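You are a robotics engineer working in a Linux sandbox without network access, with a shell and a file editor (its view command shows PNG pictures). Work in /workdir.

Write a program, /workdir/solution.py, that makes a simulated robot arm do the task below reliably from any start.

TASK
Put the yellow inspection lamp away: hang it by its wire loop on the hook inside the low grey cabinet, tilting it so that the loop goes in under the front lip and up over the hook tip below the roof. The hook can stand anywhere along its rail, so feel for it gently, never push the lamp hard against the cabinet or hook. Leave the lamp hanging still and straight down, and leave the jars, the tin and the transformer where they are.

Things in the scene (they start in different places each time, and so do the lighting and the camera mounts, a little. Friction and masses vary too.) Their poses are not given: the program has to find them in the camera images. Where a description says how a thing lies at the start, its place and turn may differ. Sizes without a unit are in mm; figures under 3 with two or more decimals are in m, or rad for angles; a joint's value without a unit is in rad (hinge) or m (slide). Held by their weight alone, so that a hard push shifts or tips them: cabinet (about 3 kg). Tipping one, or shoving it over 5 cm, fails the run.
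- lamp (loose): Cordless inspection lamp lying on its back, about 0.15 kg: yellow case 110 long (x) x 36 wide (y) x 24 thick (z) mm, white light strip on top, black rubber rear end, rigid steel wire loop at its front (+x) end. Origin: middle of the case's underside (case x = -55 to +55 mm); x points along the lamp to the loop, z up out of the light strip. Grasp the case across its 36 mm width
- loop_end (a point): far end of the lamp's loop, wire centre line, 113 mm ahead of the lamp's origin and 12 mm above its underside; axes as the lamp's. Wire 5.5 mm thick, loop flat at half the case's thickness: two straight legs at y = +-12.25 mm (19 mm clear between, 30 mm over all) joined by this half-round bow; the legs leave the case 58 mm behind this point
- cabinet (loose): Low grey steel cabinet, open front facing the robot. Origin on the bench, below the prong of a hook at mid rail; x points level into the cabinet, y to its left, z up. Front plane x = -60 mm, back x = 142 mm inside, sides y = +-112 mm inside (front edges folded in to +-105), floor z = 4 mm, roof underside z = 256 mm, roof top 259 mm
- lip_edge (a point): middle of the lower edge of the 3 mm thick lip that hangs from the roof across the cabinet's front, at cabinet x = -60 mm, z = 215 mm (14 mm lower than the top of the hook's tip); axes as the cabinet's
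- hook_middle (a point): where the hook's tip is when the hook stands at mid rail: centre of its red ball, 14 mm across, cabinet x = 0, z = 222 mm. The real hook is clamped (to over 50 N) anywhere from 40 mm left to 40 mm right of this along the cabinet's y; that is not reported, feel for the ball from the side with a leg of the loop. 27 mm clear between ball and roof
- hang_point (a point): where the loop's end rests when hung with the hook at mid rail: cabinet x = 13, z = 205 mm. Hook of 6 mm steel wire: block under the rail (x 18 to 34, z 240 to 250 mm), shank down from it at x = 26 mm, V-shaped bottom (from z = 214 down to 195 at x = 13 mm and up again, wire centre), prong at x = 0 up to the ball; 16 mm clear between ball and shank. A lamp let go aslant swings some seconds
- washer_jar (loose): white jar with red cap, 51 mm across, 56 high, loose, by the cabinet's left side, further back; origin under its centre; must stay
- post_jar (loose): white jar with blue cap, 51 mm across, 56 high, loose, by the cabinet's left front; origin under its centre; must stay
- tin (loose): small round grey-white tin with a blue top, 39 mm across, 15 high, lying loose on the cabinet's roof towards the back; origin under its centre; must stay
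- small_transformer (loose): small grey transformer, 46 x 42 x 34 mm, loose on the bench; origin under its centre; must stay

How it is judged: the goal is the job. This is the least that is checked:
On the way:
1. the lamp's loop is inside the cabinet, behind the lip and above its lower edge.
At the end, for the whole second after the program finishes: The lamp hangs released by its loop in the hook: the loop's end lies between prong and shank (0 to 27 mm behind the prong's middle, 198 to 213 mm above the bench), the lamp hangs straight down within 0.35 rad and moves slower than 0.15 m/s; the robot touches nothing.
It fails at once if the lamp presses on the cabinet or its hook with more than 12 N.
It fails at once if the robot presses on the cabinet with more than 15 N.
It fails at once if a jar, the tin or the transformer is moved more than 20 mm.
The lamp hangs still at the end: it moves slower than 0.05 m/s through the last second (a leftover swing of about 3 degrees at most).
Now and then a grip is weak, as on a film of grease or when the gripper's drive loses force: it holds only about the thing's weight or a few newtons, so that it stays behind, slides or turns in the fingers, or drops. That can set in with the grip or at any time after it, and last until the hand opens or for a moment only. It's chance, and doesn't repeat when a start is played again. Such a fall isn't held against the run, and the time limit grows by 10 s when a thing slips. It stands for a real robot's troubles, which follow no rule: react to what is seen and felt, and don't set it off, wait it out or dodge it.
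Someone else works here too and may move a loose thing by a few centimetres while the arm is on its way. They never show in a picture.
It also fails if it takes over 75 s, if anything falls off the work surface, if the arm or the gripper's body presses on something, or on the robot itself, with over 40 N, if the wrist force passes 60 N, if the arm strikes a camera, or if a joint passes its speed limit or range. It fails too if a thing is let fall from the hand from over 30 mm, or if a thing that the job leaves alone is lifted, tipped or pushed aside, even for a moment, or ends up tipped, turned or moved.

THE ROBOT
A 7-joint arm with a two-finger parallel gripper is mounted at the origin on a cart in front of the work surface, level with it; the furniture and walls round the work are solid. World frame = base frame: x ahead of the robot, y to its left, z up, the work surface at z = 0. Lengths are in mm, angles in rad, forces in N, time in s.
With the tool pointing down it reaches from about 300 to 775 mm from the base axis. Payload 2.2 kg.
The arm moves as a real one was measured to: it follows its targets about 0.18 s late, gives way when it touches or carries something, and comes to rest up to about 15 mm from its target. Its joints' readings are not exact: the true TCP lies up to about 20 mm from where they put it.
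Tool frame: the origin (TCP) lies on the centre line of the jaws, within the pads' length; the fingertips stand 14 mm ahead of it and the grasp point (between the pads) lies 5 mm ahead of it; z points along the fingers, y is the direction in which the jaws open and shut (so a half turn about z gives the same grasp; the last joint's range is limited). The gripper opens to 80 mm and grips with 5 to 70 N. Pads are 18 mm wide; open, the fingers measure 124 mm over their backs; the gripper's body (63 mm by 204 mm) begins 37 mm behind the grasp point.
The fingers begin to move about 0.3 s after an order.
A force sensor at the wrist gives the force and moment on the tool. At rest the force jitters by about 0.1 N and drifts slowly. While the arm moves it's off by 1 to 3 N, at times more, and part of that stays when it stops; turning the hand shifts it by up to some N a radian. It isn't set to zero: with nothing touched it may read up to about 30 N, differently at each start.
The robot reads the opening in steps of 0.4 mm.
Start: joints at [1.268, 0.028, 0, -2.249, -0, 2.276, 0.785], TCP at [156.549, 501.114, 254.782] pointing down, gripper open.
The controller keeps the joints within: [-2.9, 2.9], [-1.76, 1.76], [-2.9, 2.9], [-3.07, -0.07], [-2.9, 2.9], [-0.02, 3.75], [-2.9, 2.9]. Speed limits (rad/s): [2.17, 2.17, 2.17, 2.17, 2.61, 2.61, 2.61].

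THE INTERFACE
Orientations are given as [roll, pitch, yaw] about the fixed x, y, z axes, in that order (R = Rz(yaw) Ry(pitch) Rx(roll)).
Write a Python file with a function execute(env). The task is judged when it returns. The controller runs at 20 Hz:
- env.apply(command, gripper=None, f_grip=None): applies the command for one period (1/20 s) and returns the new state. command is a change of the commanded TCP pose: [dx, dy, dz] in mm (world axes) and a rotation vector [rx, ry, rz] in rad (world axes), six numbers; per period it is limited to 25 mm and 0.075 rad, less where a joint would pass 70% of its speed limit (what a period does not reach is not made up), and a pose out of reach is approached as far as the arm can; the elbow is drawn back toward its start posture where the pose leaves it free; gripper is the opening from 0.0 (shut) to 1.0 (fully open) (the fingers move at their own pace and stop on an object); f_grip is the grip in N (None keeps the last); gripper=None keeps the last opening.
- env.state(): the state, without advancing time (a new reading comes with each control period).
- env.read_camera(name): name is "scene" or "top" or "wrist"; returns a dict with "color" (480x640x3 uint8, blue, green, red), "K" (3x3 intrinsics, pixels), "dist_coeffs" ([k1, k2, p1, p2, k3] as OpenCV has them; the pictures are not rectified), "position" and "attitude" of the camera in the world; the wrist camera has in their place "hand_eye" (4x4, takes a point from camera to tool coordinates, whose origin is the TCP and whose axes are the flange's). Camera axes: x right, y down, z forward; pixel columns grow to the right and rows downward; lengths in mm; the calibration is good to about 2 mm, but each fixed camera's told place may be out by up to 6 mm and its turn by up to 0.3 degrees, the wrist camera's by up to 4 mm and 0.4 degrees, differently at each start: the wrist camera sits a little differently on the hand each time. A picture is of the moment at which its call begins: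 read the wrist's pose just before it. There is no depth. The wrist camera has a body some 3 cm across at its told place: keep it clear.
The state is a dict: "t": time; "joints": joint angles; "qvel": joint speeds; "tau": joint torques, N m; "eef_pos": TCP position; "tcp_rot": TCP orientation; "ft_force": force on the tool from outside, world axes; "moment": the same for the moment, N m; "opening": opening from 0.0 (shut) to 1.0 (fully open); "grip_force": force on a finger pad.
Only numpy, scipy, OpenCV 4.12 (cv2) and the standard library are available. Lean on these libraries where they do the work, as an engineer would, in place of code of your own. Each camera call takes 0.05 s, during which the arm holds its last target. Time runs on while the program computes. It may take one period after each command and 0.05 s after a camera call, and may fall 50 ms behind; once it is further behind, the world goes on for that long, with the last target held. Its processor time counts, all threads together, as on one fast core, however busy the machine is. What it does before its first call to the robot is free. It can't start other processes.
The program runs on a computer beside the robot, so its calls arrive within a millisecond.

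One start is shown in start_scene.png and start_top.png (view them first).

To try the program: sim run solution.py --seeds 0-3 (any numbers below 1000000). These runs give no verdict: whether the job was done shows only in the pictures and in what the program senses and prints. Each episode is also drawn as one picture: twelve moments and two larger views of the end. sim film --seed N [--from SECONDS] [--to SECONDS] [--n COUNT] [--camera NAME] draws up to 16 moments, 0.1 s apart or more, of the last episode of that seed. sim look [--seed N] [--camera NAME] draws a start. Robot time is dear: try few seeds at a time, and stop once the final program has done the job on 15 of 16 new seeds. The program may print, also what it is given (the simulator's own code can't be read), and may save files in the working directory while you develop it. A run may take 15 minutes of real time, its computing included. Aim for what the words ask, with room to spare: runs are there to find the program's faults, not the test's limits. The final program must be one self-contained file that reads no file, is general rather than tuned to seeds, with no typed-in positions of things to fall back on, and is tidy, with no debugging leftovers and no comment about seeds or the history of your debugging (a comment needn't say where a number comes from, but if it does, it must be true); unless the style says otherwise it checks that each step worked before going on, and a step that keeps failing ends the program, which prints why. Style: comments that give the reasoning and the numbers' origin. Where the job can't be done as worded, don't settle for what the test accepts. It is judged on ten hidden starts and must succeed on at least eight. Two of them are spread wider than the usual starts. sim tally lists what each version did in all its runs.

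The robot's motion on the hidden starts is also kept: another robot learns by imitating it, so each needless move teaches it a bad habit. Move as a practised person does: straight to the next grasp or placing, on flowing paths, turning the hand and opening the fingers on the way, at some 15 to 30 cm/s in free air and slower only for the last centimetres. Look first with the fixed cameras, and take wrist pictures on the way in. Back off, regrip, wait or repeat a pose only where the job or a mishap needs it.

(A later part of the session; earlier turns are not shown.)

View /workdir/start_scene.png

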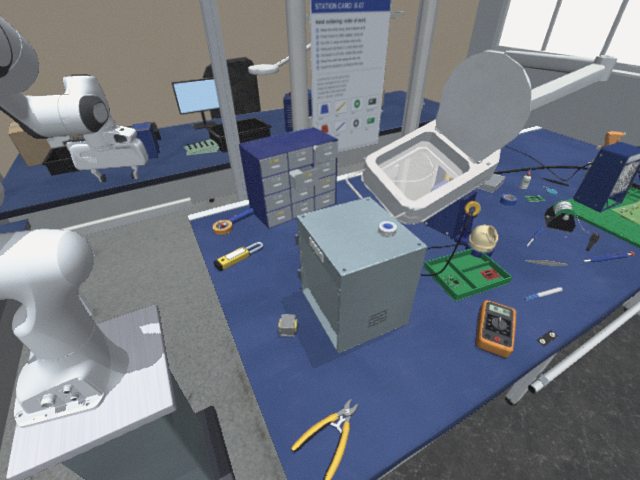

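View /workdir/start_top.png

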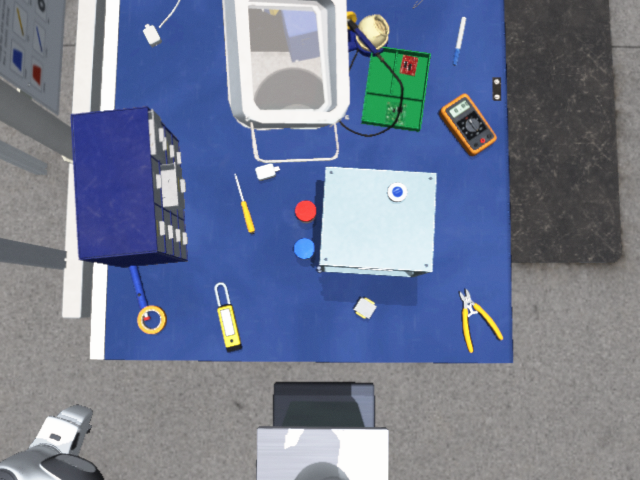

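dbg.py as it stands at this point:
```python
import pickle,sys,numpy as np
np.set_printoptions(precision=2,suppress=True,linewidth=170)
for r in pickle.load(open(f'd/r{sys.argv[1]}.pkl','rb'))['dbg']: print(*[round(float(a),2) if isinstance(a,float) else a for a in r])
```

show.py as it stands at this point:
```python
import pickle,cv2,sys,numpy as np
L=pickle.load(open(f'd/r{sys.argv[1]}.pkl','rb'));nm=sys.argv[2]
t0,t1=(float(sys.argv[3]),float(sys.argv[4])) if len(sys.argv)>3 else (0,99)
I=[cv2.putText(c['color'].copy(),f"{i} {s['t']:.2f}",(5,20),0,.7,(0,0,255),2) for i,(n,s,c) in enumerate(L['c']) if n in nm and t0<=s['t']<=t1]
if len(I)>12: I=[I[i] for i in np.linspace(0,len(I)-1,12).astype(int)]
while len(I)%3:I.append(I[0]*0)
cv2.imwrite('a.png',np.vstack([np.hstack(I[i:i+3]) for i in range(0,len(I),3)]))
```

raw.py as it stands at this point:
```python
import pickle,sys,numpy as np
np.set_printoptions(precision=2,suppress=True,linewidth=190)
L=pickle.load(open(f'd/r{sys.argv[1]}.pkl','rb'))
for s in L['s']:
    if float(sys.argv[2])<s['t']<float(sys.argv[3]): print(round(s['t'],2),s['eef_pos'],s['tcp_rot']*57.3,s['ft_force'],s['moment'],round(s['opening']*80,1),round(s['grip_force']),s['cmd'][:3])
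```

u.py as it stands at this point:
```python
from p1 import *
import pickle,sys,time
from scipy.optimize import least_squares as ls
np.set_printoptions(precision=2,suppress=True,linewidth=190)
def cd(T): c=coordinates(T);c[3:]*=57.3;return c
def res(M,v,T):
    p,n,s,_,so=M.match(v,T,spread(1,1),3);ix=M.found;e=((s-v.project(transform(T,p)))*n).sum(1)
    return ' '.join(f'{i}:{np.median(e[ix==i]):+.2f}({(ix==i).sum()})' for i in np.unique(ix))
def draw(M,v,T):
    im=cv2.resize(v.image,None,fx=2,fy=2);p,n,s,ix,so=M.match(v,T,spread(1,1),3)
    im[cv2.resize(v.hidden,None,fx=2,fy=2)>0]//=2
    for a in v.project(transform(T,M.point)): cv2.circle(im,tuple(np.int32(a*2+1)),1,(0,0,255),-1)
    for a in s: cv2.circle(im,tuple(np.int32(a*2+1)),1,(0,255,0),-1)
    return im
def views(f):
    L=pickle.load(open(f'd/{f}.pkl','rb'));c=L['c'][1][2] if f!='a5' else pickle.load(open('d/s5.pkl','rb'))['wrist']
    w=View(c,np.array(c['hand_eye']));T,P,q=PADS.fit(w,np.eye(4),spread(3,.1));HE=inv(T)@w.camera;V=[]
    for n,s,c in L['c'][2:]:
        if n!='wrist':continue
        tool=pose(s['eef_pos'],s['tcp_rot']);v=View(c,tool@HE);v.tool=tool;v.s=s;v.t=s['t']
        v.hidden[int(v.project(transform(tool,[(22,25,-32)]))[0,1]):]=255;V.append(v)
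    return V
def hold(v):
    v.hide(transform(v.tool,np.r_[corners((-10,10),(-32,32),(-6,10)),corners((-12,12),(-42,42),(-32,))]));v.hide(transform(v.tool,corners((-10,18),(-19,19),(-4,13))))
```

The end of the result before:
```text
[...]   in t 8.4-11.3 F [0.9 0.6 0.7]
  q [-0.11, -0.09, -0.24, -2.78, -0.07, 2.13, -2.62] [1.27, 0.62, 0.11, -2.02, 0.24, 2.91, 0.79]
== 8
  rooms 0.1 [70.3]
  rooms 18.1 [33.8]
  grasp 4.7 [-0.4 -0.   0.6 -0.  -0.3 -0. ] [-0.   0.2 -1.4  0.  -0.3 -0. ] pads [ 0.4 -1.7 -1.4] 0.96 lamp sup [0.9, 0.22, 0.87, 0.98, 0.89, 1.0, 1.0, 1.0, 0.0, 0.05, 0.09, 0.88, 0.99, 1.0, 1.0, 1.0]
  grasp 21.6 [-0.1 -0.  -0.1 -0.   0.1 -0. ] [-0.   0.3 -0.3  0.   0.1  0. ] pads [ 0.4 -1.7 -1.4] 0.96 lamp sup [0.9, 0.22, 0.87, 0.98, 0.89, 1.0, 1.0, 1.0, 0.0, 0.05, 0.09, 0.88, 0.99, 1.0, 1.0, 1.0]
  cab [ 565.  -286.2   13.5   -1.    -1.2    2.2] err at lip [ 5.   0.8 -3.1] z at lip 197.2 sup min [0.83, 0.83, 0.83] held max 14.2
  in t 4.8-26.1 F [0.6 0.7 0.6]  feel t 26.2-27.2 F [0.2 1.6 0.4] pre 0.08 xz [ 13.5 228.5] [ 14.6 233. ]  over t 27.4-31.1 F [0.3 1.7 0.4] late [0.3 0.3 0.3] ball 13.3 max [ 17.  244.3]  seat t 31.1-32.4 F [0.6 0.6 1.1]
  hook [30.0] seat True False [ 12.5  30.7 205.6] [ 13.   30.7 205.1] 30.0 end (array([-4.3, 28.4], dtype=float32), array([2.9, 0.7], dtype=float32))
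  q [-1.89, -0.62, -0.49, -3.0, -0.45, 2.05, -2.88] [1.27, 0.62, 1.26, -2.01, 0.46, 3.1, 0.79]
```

```bash
cd /workdir; python3 dbg.py 1 | grep -E "lamp|closed|droop|halted"| tail -24; python3 dbg.py 8 | grep -A1 droop; python3 dbg.py 8 | grep -E "lamp" | tail -8; python3 show.py 8 wrist 8.5 22; cp a.png b.png; python3 show.py 1 wrist,top 11 28
```

View /workdir/a.png

View /workdir/b.png

```text
7.15 lamp [461.08 240.74  19.55  -0.82  -1.72  -4.09] 1.0 [0.29 0.21 0.7 ]
8.35 closed (-42.0, np.float64(0.5934119456780721), 0.0) 35.39 [-0.05  0.29 -0.79  0.03 -0.07  0.  ]
11.5 droop [[0.2  0.19 0.16 0.2  0.13 0.   0.   0.19 0.06 0.05 0.  ]
14.5 lamp [555.05 -58.97  27.49  -0.04  -2.18   4.71] 0.57 [0.65 0.15 0.9 ]
15.0 lamp [555.   -59.24  25.43  -0.68  -2.69   4.97] 0.75 [0.39 0.12 0.57]
15.25 lamp [554.98 -58.45  24.36  -1.28  -3.12   4.97] 0.95 [0.34 0.11 0.47]
15.5 lamp [554.78 -58.01  23.98  -1.61  -3.36   4.98] 0.94 [0.29 0.11 0.36]
15.75 lamp [554.7  -57.66  23.75  -1.71  -3.53   4.94] 0.93 [0.27 0.1  0.32]
16.95 closed (-42.0, 0, 0) 35.39 [-0.42 -0.63  0.69  0.01  0.07 -0.02]
19.6 lamp [440.4   39.99  14.05  -1.71  -3.53   4.94] 0.0 [5.93 4.36 3.34]
19.85 lamp [440.4   39.99  14.05  -1.71  -3.53   4.94] 0.0 [6.68 5.34 4.54]
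20.1 lamp [440.4   39.99  14.05  -1.71  -3.53   4.94] 0.0 [6.69 5.35 4.56]
20.15 take halted [0.28 0.   0.   0.   0.   0.  ]
21.7 take halted [-0.21  0.59  1.04  0.04  0.04 -0.  ]
23.15 lamp [554.28 -60.13  28.3   -0.08  -2.15   4.71] 0.48 [0.85 0.17 1.07]
23.95 take halted [-0.48  0.77 -0.66  0.    0.02  0.  ]
24.4 lamp [555.33 -60.11  24.76  -0.73  -3.04   4.94] 0.89 [0.31 0.11 0.45]
24.65 lamp [555.79 -61.25  24.43  -0.99  -3.02   4.87] 0.63 [0.25 0.1  0.52]
24.65 lamp [555.36 -61.37  25.34  -0.51  -2.22   4.88] 0.63 [0.34 0.12 0.69]
25.2 take halted [-0.84  1.03 -1.27  0.    0.    0.  ]
25.65 lamp [555.14 -60.11  25.07  -0.64  -2.95   4.94] 0.85 [0.38 0.13 0.51]
25.9 lamp [555.75 -61.14  24.59  -1.    -2.97   4.88] 0.63 [0.29 0.11 0.56]
25.9 lamp [555.2  -61.3   25.62  -0.49  -2.18   4.9 ] 0.62 [0.43 0.14 0.78]
26.45 take halted [-1.27  0.93 -0.42  0.   -0.02  0.  ]
9.1 droop [[1.   0.98 0.98 0.86 0.56 0.1  0.26 0.07 0.07 0.06 0.04]
 [0.2  0.21 0.22 0.26 0.94 1.23 1.33 1.89 1.88 2.23 2.48]]
18.2 lamp [480.03  40.    18.05   0.45  -1.7  -11.46] 0.0 [6.42 5.03 4.2 ]
19.3 lamp [474.98  36.83  17.75   0.5   -1.69  -5.75] 0.05 [3.36 1.01 4.36]
19.55 lamp [473.6   38.59  13.6    0.48  -1.66  -6.23] 0.09 [0.81 0.66 2.15]
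19.55 lamp [516.49  25.13  22.8    0.05  -1.32  18.18] 0.88 [0.68 0.13 0.78]
19.8 lamp [516.4   25.39  21.97   0.28  -1.59  18.28] 0.99 [0.6  0.16 0.74]
20.05 lamp [517.1   24.05  20.21   0.28  -1.76  18.36] 1.0 [0.72 0.18 1.57]
20.3 lamp [515.91  23.2   20.41   0.21  -1.77  18.39] 1.0 [0.32 0.23 1.1 ]
20.55 lamp [515.42  23.15  20.13   0.1   -1.68  18.4 ] 1.0 [0.16 0.23 0.75]
```

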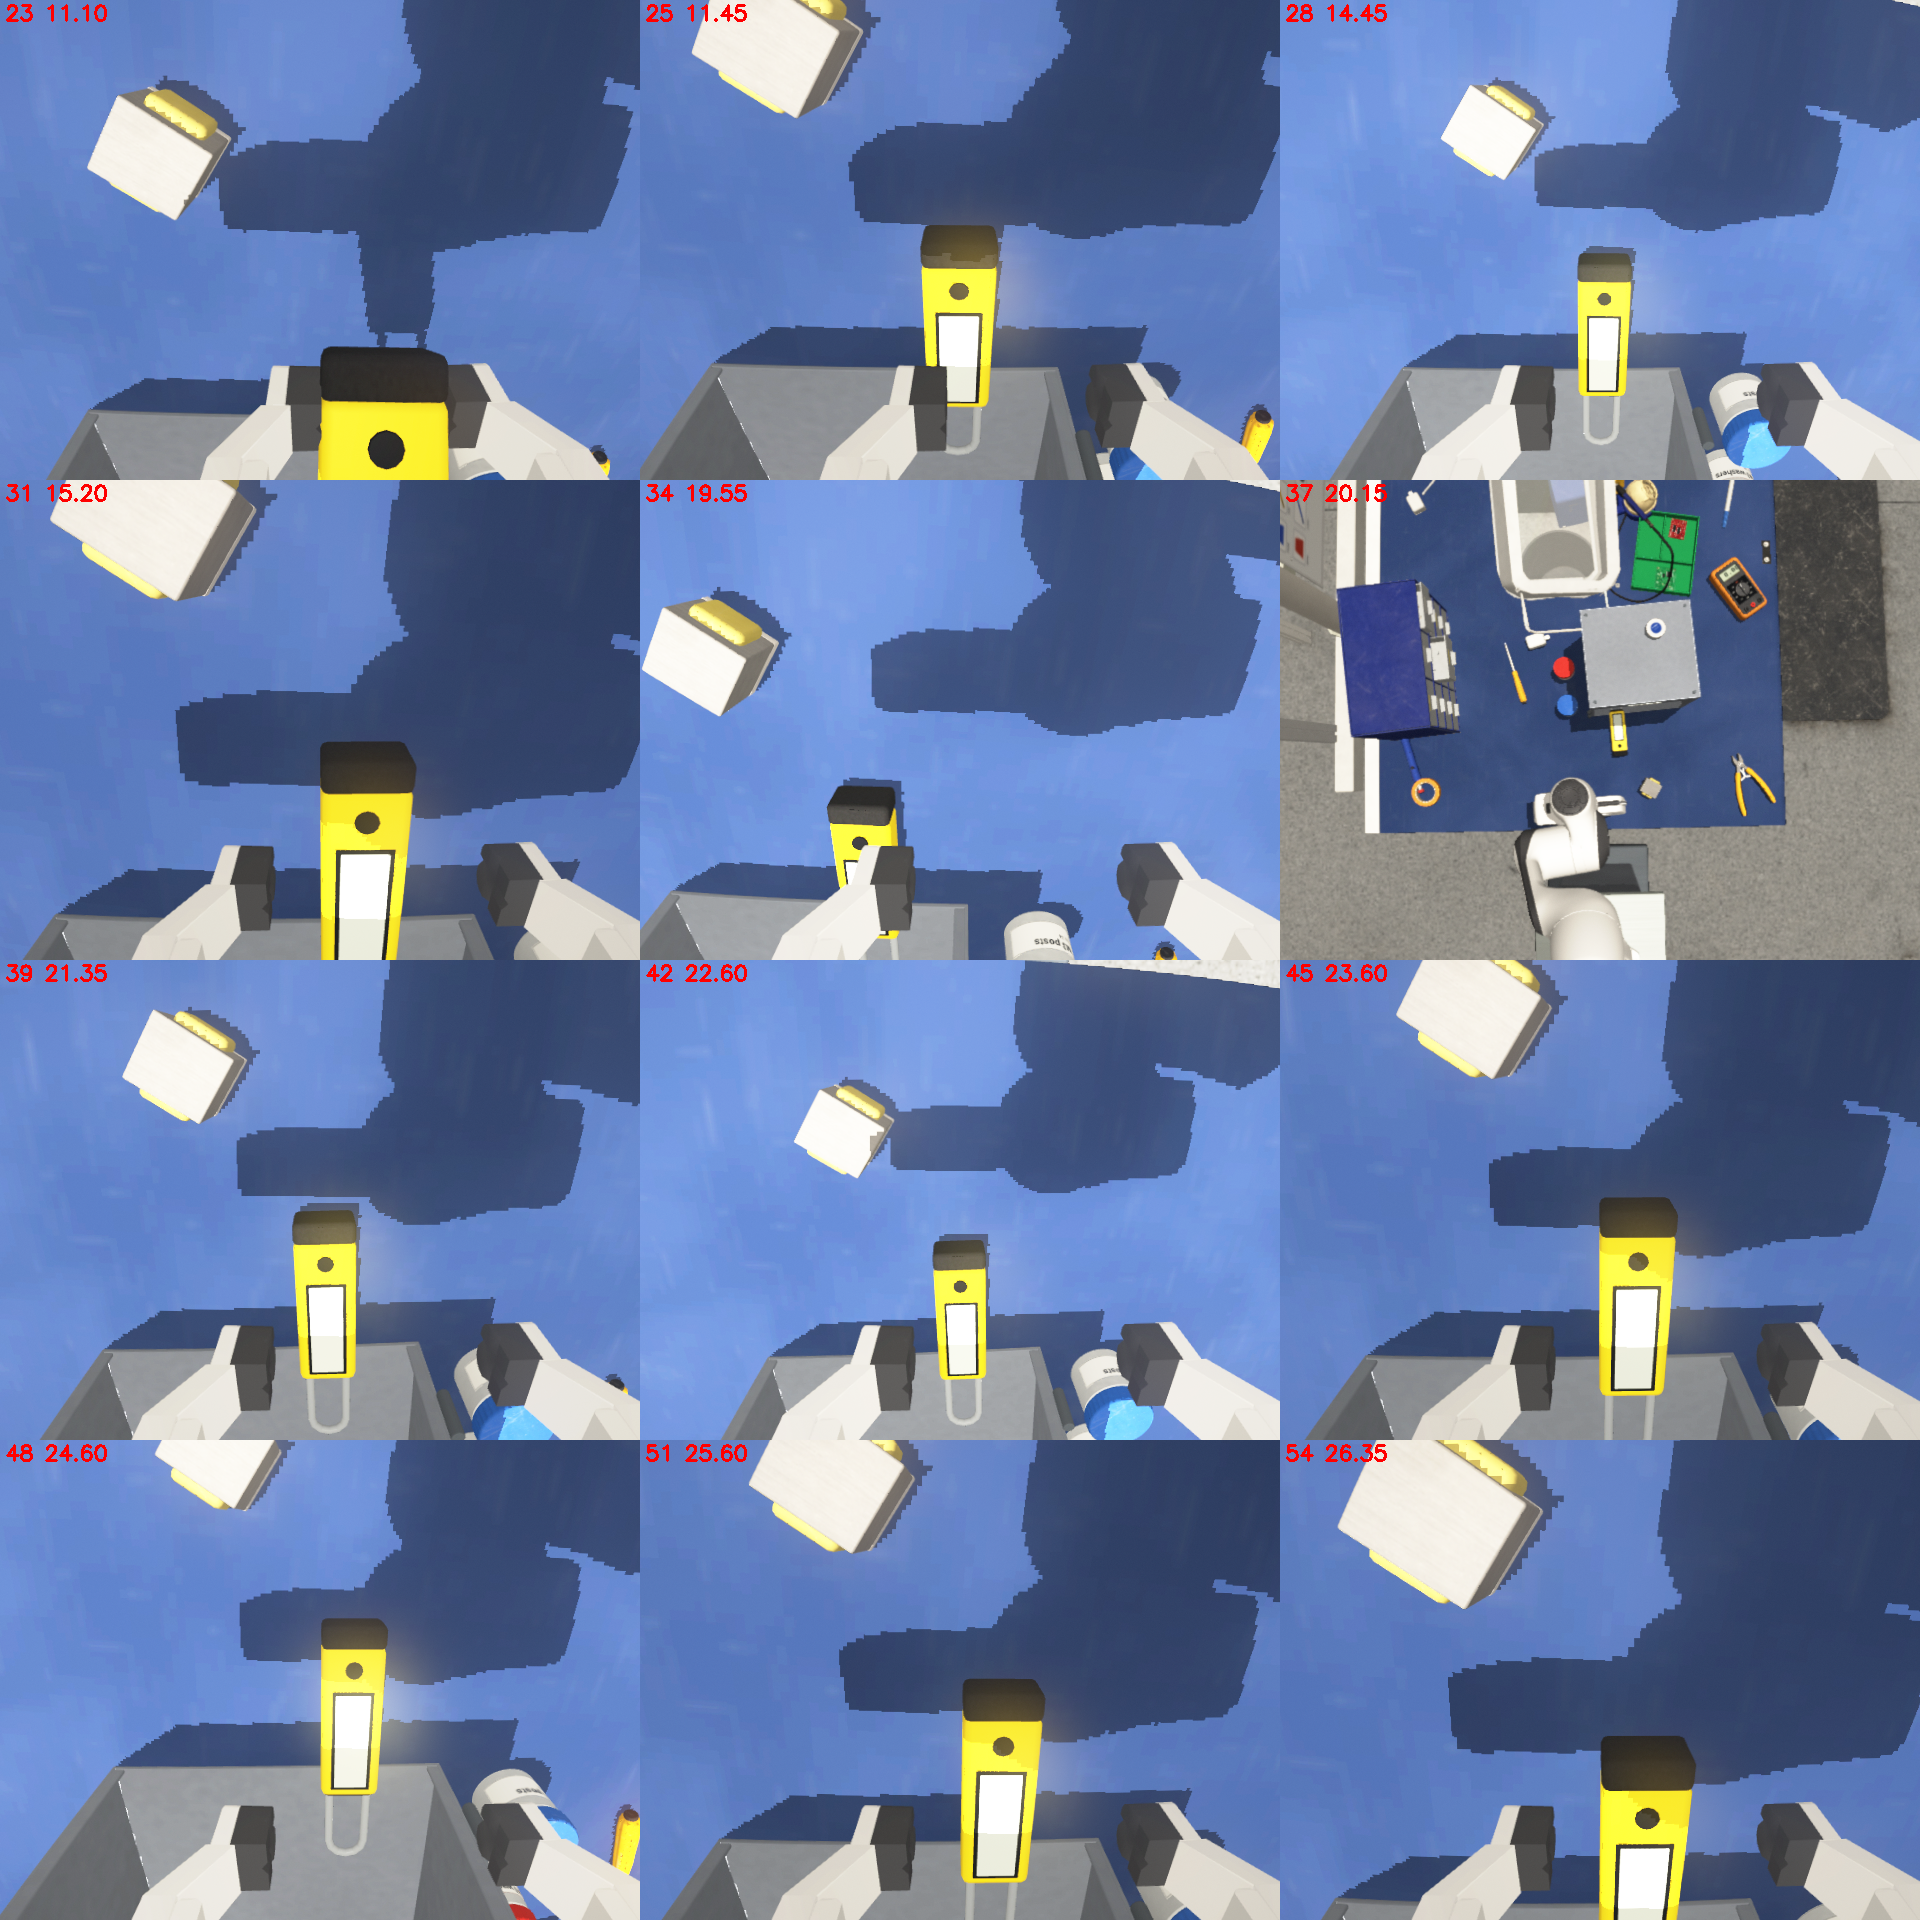

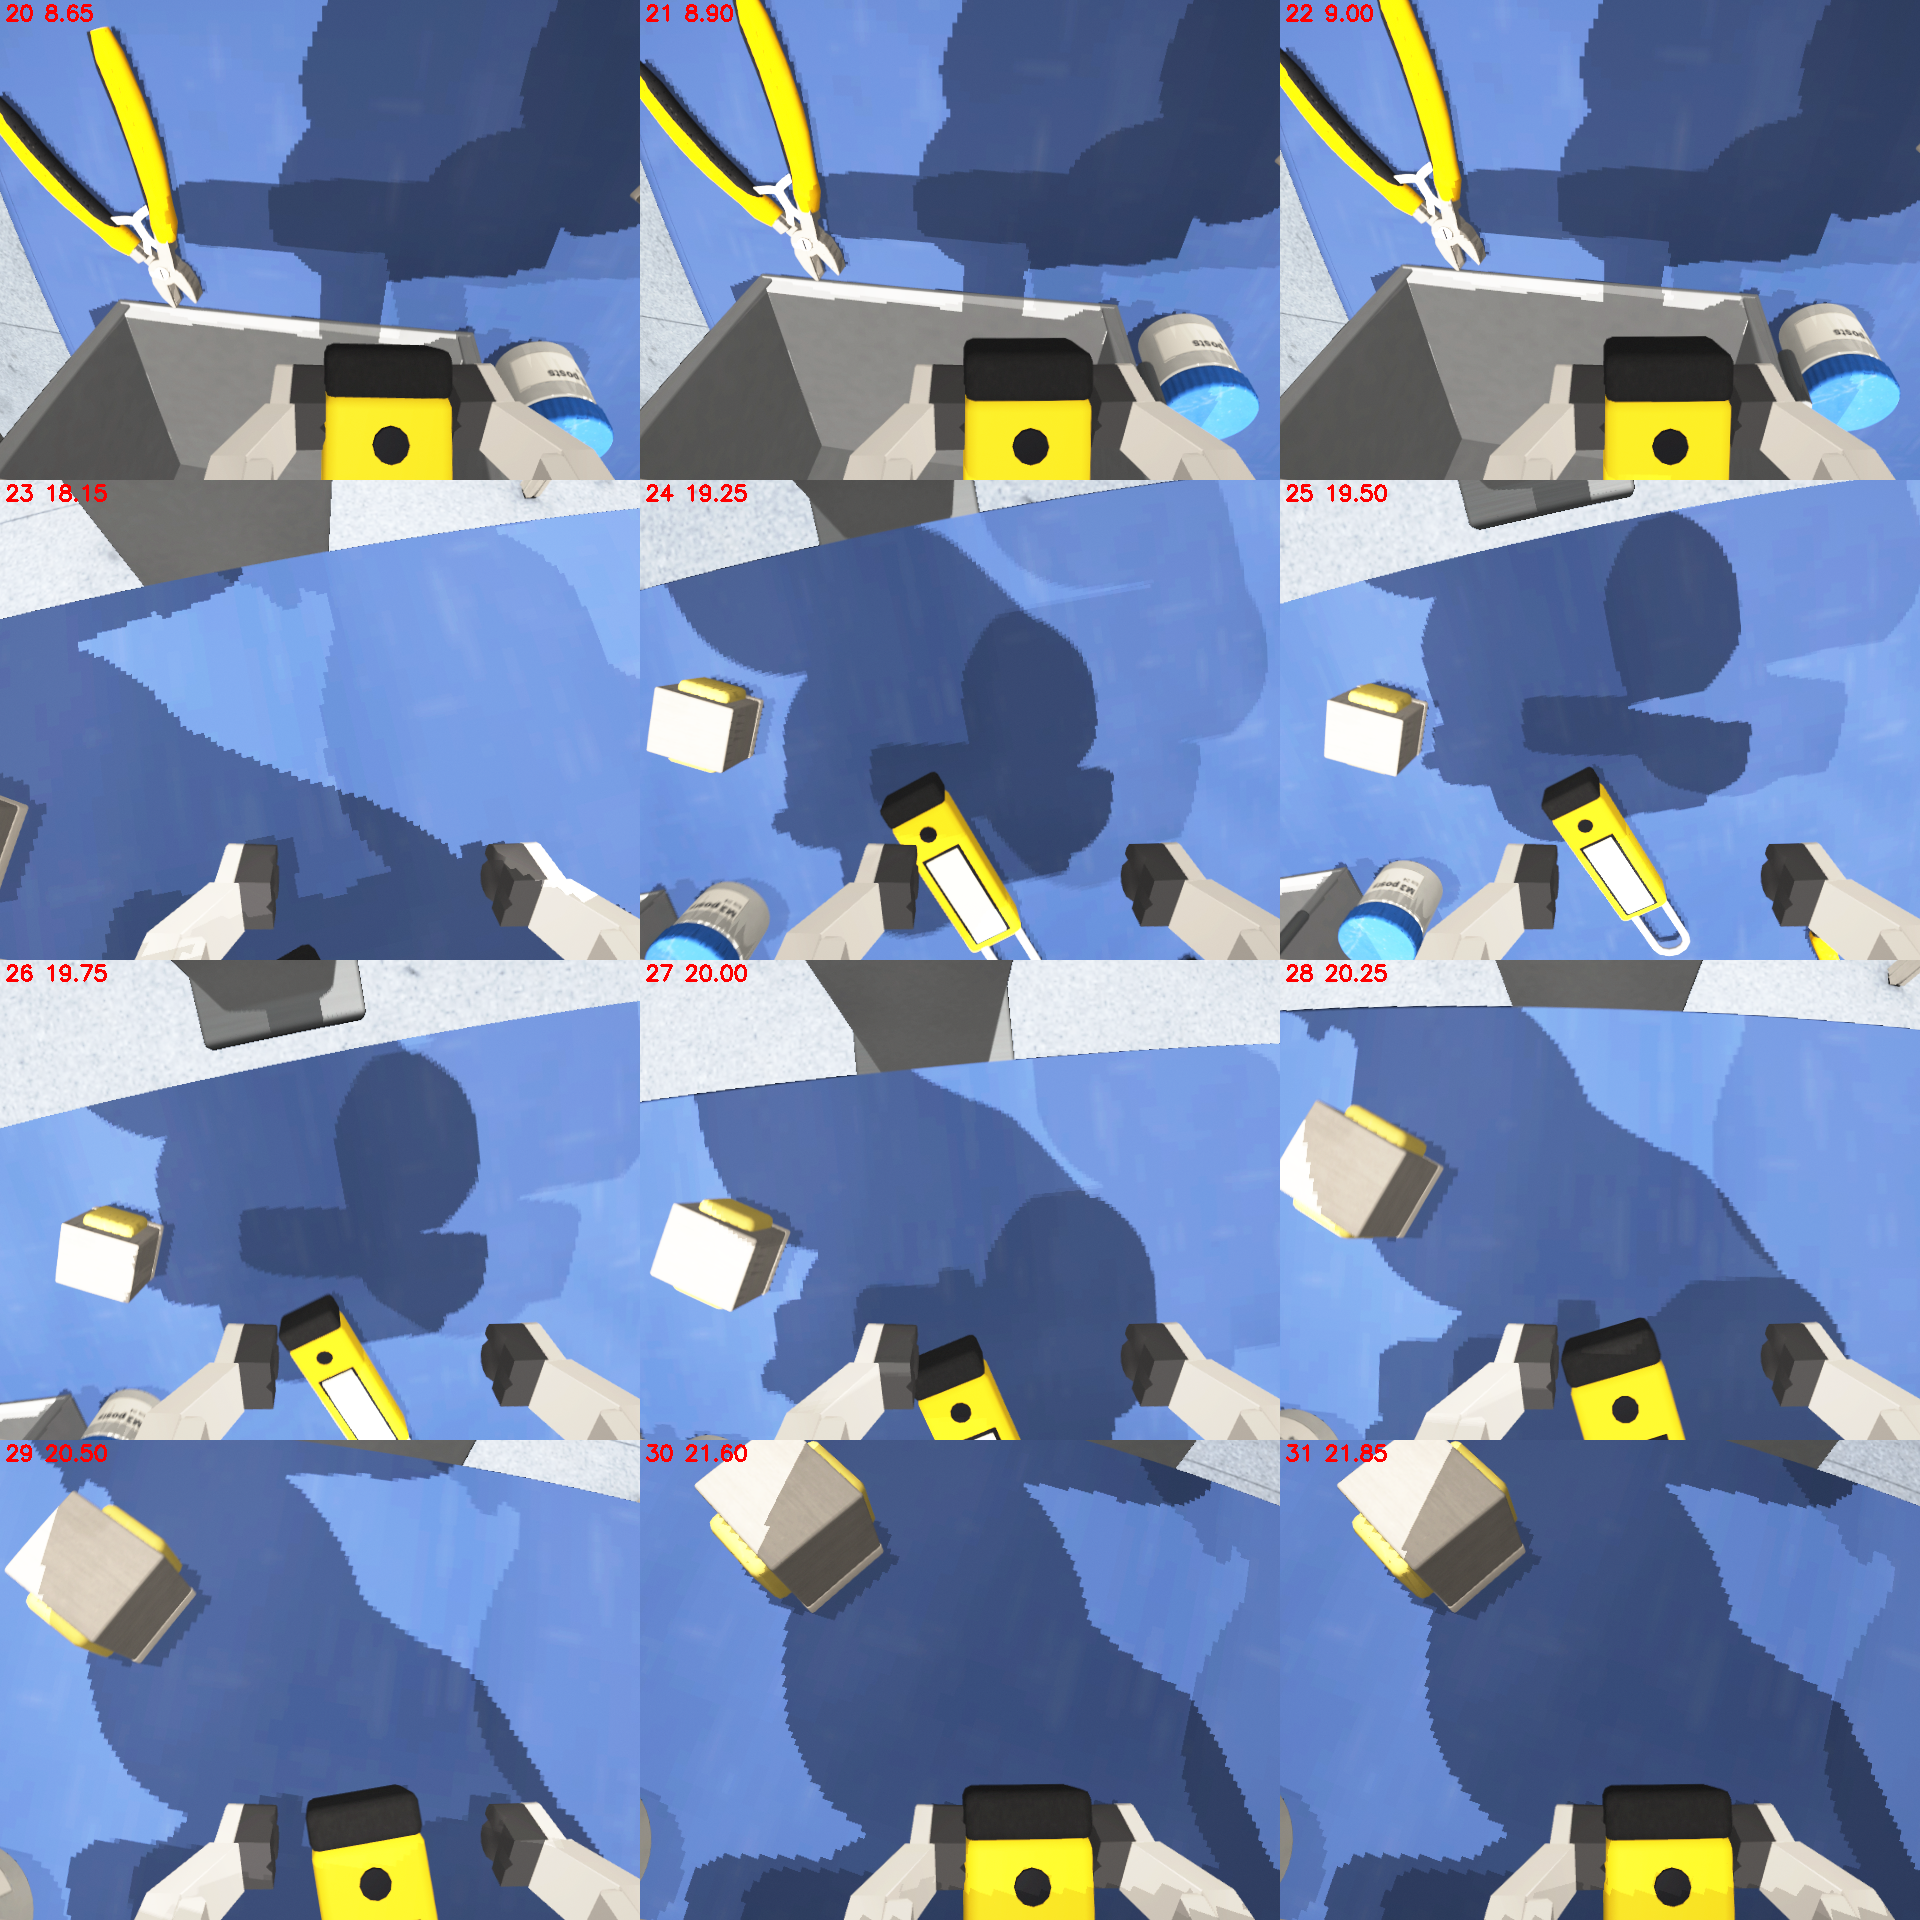

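```bash
cd /workdir; python3 raw.py 1 16.8 18.2 | cut -c1-160; cat > t15.py <<'E'
from u import *
I=[]
for v in views('r1'):
    if v.t<14:continue
    mask = cv2.morphologyEx(v.yellow(), cv2.MORPH_CLOSE, np.ones((3, 3), np.uint8));o=[]
    for c in cv2.findContours(mask, cv2.RETR_EXTERNAL, cv2.CHAIN_APPROX_NONE)[0]:
        if len(c)<150:continue
        ol=v.on_plane(c,8+21);r=cv2.minAreaRect(ol);o.append(np.r_[r[1],cv2.contourArea(ol)/r[1][0]/r[1][1]])
    print(round(v.t,2),round(v.tool[2,3]),o,find_lamp(v,8) is not None)
    if round(v.t,2) in(21.35,23.6):I.append(mask)
cv2.imwrite('a.png',np.hstack(I))
E
python3 t15.py
```

```text
16.85 [513.18 -61.48  29.34] [-178.49    3.52 -175.36] [ 0.42 -1.87 -1.87] [-0.05  0.    0.02] 38.3 0 [0.05 0.08 0.11]
16.9 [513.1  -61.45  29.3 ] [-178.49    3.53 -175.36] [ 0.24 -2.11 -1.35] [-0.1   0.07  0.03] 35.4 65 [-0.03  0.02  0.08]
16.95 [513.08 -61.46  29.27] [-178.49    3.53 -175.36] [-0.01 -2.04 -1.13] [-0.05  0.07  0.01] 35.4 65 [-0.05  0.02  0.07]
17.0 [513.1  -61.43  29.29] [-178.48    3.53 -175.35] [ 0.1  -1.96 -1.05] [-0.05  0.06  0.02] 35.4 65 [-0.1   0.06  1.28]
17.05 [513.1  -61.44  29.3 ] [-178.49    3.53 -175.36] [ 0.1  -2.05 -1.11] [-0.07  0.07  0.01] 35.4 65 [-0.09  0.01  3.43]
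17.1 [513.15 -61.37  29.31] [-178.48    3.54 -175.34] [ 0.12 -1.66 -0.81] [0.01 0.04 0.03] 35.8 15 [0.02 0.03 5.39]
17.15 [513.22 -61.31  29.45] [-178.48    3.56 -175.32] [ 0.13 -1.68 -2.72] [-0.06  0.09  0.03] 35.8 7 [-0.   -0.06  7.22]
17.2 [513.57 -61.32  30.06] [-178.46    3.62 -175.29] [-0.09 -1.37 -3.69] [-0.05  0.09  0.02] 35.8 6 [-0.   -0.04  8.65]
17.25 [514.45 -61.34  31.8 ] [-178.42    3.79 -175.26] [-0.05 -1.75 -3.91] [-0.03  0.07  0.04] 35.8 6 [-0.07 -0.01  9.07]
17.3 [515.55 -61.35  35.14] [-178.4     3.96 -175.22] [ 0.73 -2.2  -4.16] [-0.01  0.05  0.05] 35.8 6 [-0.19 -0.01  8.88]
17.35 [516.65 -61.26  40.17] [-178.41    4.04 -175.18] [ 0.47 -2.4  -4.89] [-0.07  0.03  0.02] 35.8 6 [-0.26 -0.02  8.83]
17.4 [517.86 -61.15  46.98] [-178.45    4.08 -175.17] [ 0.32 -2.63 -4.39] [-0.01  0.04  0.03] 35.0 6 [-0.34 -0.05  8.37]
17.45 [519.13 -60.98  55.35] [-178.49    4.1  -175.14] [ 0.61 -1.66 -1.77] [-0.07  0.    0.01] 25.1 0 [-0.49 -0.07  7.39]
17.5 [520.25 -60.81  64.76] [-178.55    4.12 -175.12] [ 1.17 -1.49 -2.95] [-0.06 -0.02  0.03] 15.1 0 [  3.55   0.14 -24.75]
17.55 [521.16 -60.65  73.93] [-178.59    4.22 -175.11] [ 1.45 -0.73 -0.9 ] [-0.05  0.01  0.03] 6.3 0 [-1.17 -0.11 -5.47]
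17.6 [521.94 -60.57  79.71] [-178.57    4.54 -175.12] [ 0.98 -1.68  1.36] [-0.07 -0.08  0.02] 2.2 0 [-0.28 -0.06 -1.92]
17.65 [521.16 -60.48  80.71] [-178.57    4.58 -175.12] [ 0.5  -2.19 -0.03] [-0.06 -0.05  0.03] 0.7 0 [-0.38 -0.05 -1.97]
17.7 [518.83 -60.25  78.5 ] [-178.62    4.27 -175.12] [ 1.15 -0.58 -1.93] [-0.06 -0.02  0.02] 0.4 0 [-0.03 -0.07 -2.06]
17.75 [516.16 -60.04  75.19] [-178.69    3.89 -175.13] [-0.07 -1.16 -1.23] [-0.06  0.04  0.02] 0.4 0 [ 0.63 -0.14 -1.74]
17.8 [514.06 -59.88  71.6 ] [-178.72    3.63 -175.13] [ 0.19 -1.7  -1.77] [-0.06  0.07  0.03] 0.4 0 [ 1.2  -0.17 -1.4 ]
17.85 [512.96 -59.83  68.22] [-178.71    3.56 -175.13] [ 0.95 -1.6  -2.04] [-0.07  0.05  0.02] 2.6 0 [ 1.42 -0.19 -1.06]
17.9 [512.7  -59.98  65.27] [-178.66    3.66 -175.12] [ 0.98 -1.39 -1.93] [-0.07  0.02  0.03] 6.6 0 [ 1.32 -0.18 -0.75]
17.95 [512.83 -60.05  62.77] [-178.61    3.83 -175.11] [ 0.42 -1.65 -2.59] [-0.06  0.01  0.03] 11.1 0 [ 1.1  -0.09 -0.61]
18.0 [512.86 -60.16  60.67] [-178.56    3.95 -175.11] [ 0.44 -1.84 -2.04] [-0.08  0.01  0.02] 16.2 0 [ 0.97 -0.12 -0.39]
18.05 [512.7  -60.21  59.  ] [-178.54    3.99 -175.1 ] [ 0.84 -1.47 -2.21] [-0.07  0.    0.03] 21.0 0 [ 1.03 -0.08  0.16]
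18.1 [512.37 -60.2   57.83] [-178.54    3.96 -175.1 ] [ 1.   -1.8  -2.17] [-0.07  0.01  0.03] 25.8 0 [ 0.98 -0.09  0.37]
18.15 [512.08 -60.17  57.23] [-178.54    3.9  -175.1 ] [ 0.76 -1.99 -2.17] [-0.07  0.03  0.03] 31.0 0 [ 0.93 -0.11  0.22]
14.0 182 [array([105.84,  37.38,   0.96])] True
14.45 180 [array([104.77,  37.34,   0.96]), array([29.59,  8.26,  0.6 ])] True
14.7 159 [array([122.15,  37.49,   0.96])] False
14.95 115 [array([121.02,  37.38,   0.95]), array([30.11,  4.  ,  0.77])] True
15.2 76 [array([109.8 ,  37.83,   0.48]), array([30.1 ,  3.5 ,  0.83])] False
15.45 57 [array([82.28, 38.09,  0.52]), array([30.04,  3.03,  0.83])] False
15.7 42 [array([58.31, 37.74,  0.62]), array([26.58,  2.24,  0.8 ])] False
19.55 127 [array([71.  , 40.22,  0.32]), array([34.23, 15.34,  0.8 ])] False
19.8 142 [array([32.04, 77.64,  0.39])] False
20.05 129 [] False
21.1 146 [array([113.92,  37.68,   0.86]), array([31.76, 10.54,  0.7 ])] False
21.35 144 [array([125.36,  37.42,   0.92])] False
21.6 122 [array([126.54,  37.59,   0.9 ]), array([32.  ,  6.95,  0.87])] False
22.6 177 [array([106.41,  37.8 ,   0.94]), array([29.19,  9.69,  0.54])] True
23.1 179 [array([105.02,  37.45,   0.96]), array([29.57,  7.97,  0.54])] True
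23.35 154 [array([122.18,  37.49,   0.96])] False
23.6 111 [array([121.47,  37.54,   0.94])] True
23.85 74 [array([100.26,  37.74,   0.49]), array([30.19,  3.62,  0.83])] False
24.35 94 [array([111.03,  38.05,   0.92]), array([32.16,  4.43,  0.63])] True
24.6 154 [array([107.61,  37.57,   0.94])] True
24.85 131 [array([123.54,  37.59,   0.95])] False
25.1 78 [array([108.44,  38.27,   0.52]), array([28.92,  3.15,  0.83])] False
25.6 104 [array([120.88,  37.98,   0.93]), array([30.58,  4.03,  0.79])] True
25.85 157 [array([119.33,  37.44,   0.95])] True
26.1 126 [array([124.71,  37.62,   0.96])] False
26.35 72 [array([97.72, 37.81,  0.55]), array([28.46,  2.66,  0.79]), array([28.12,  6.  ,  0.75])] False
```

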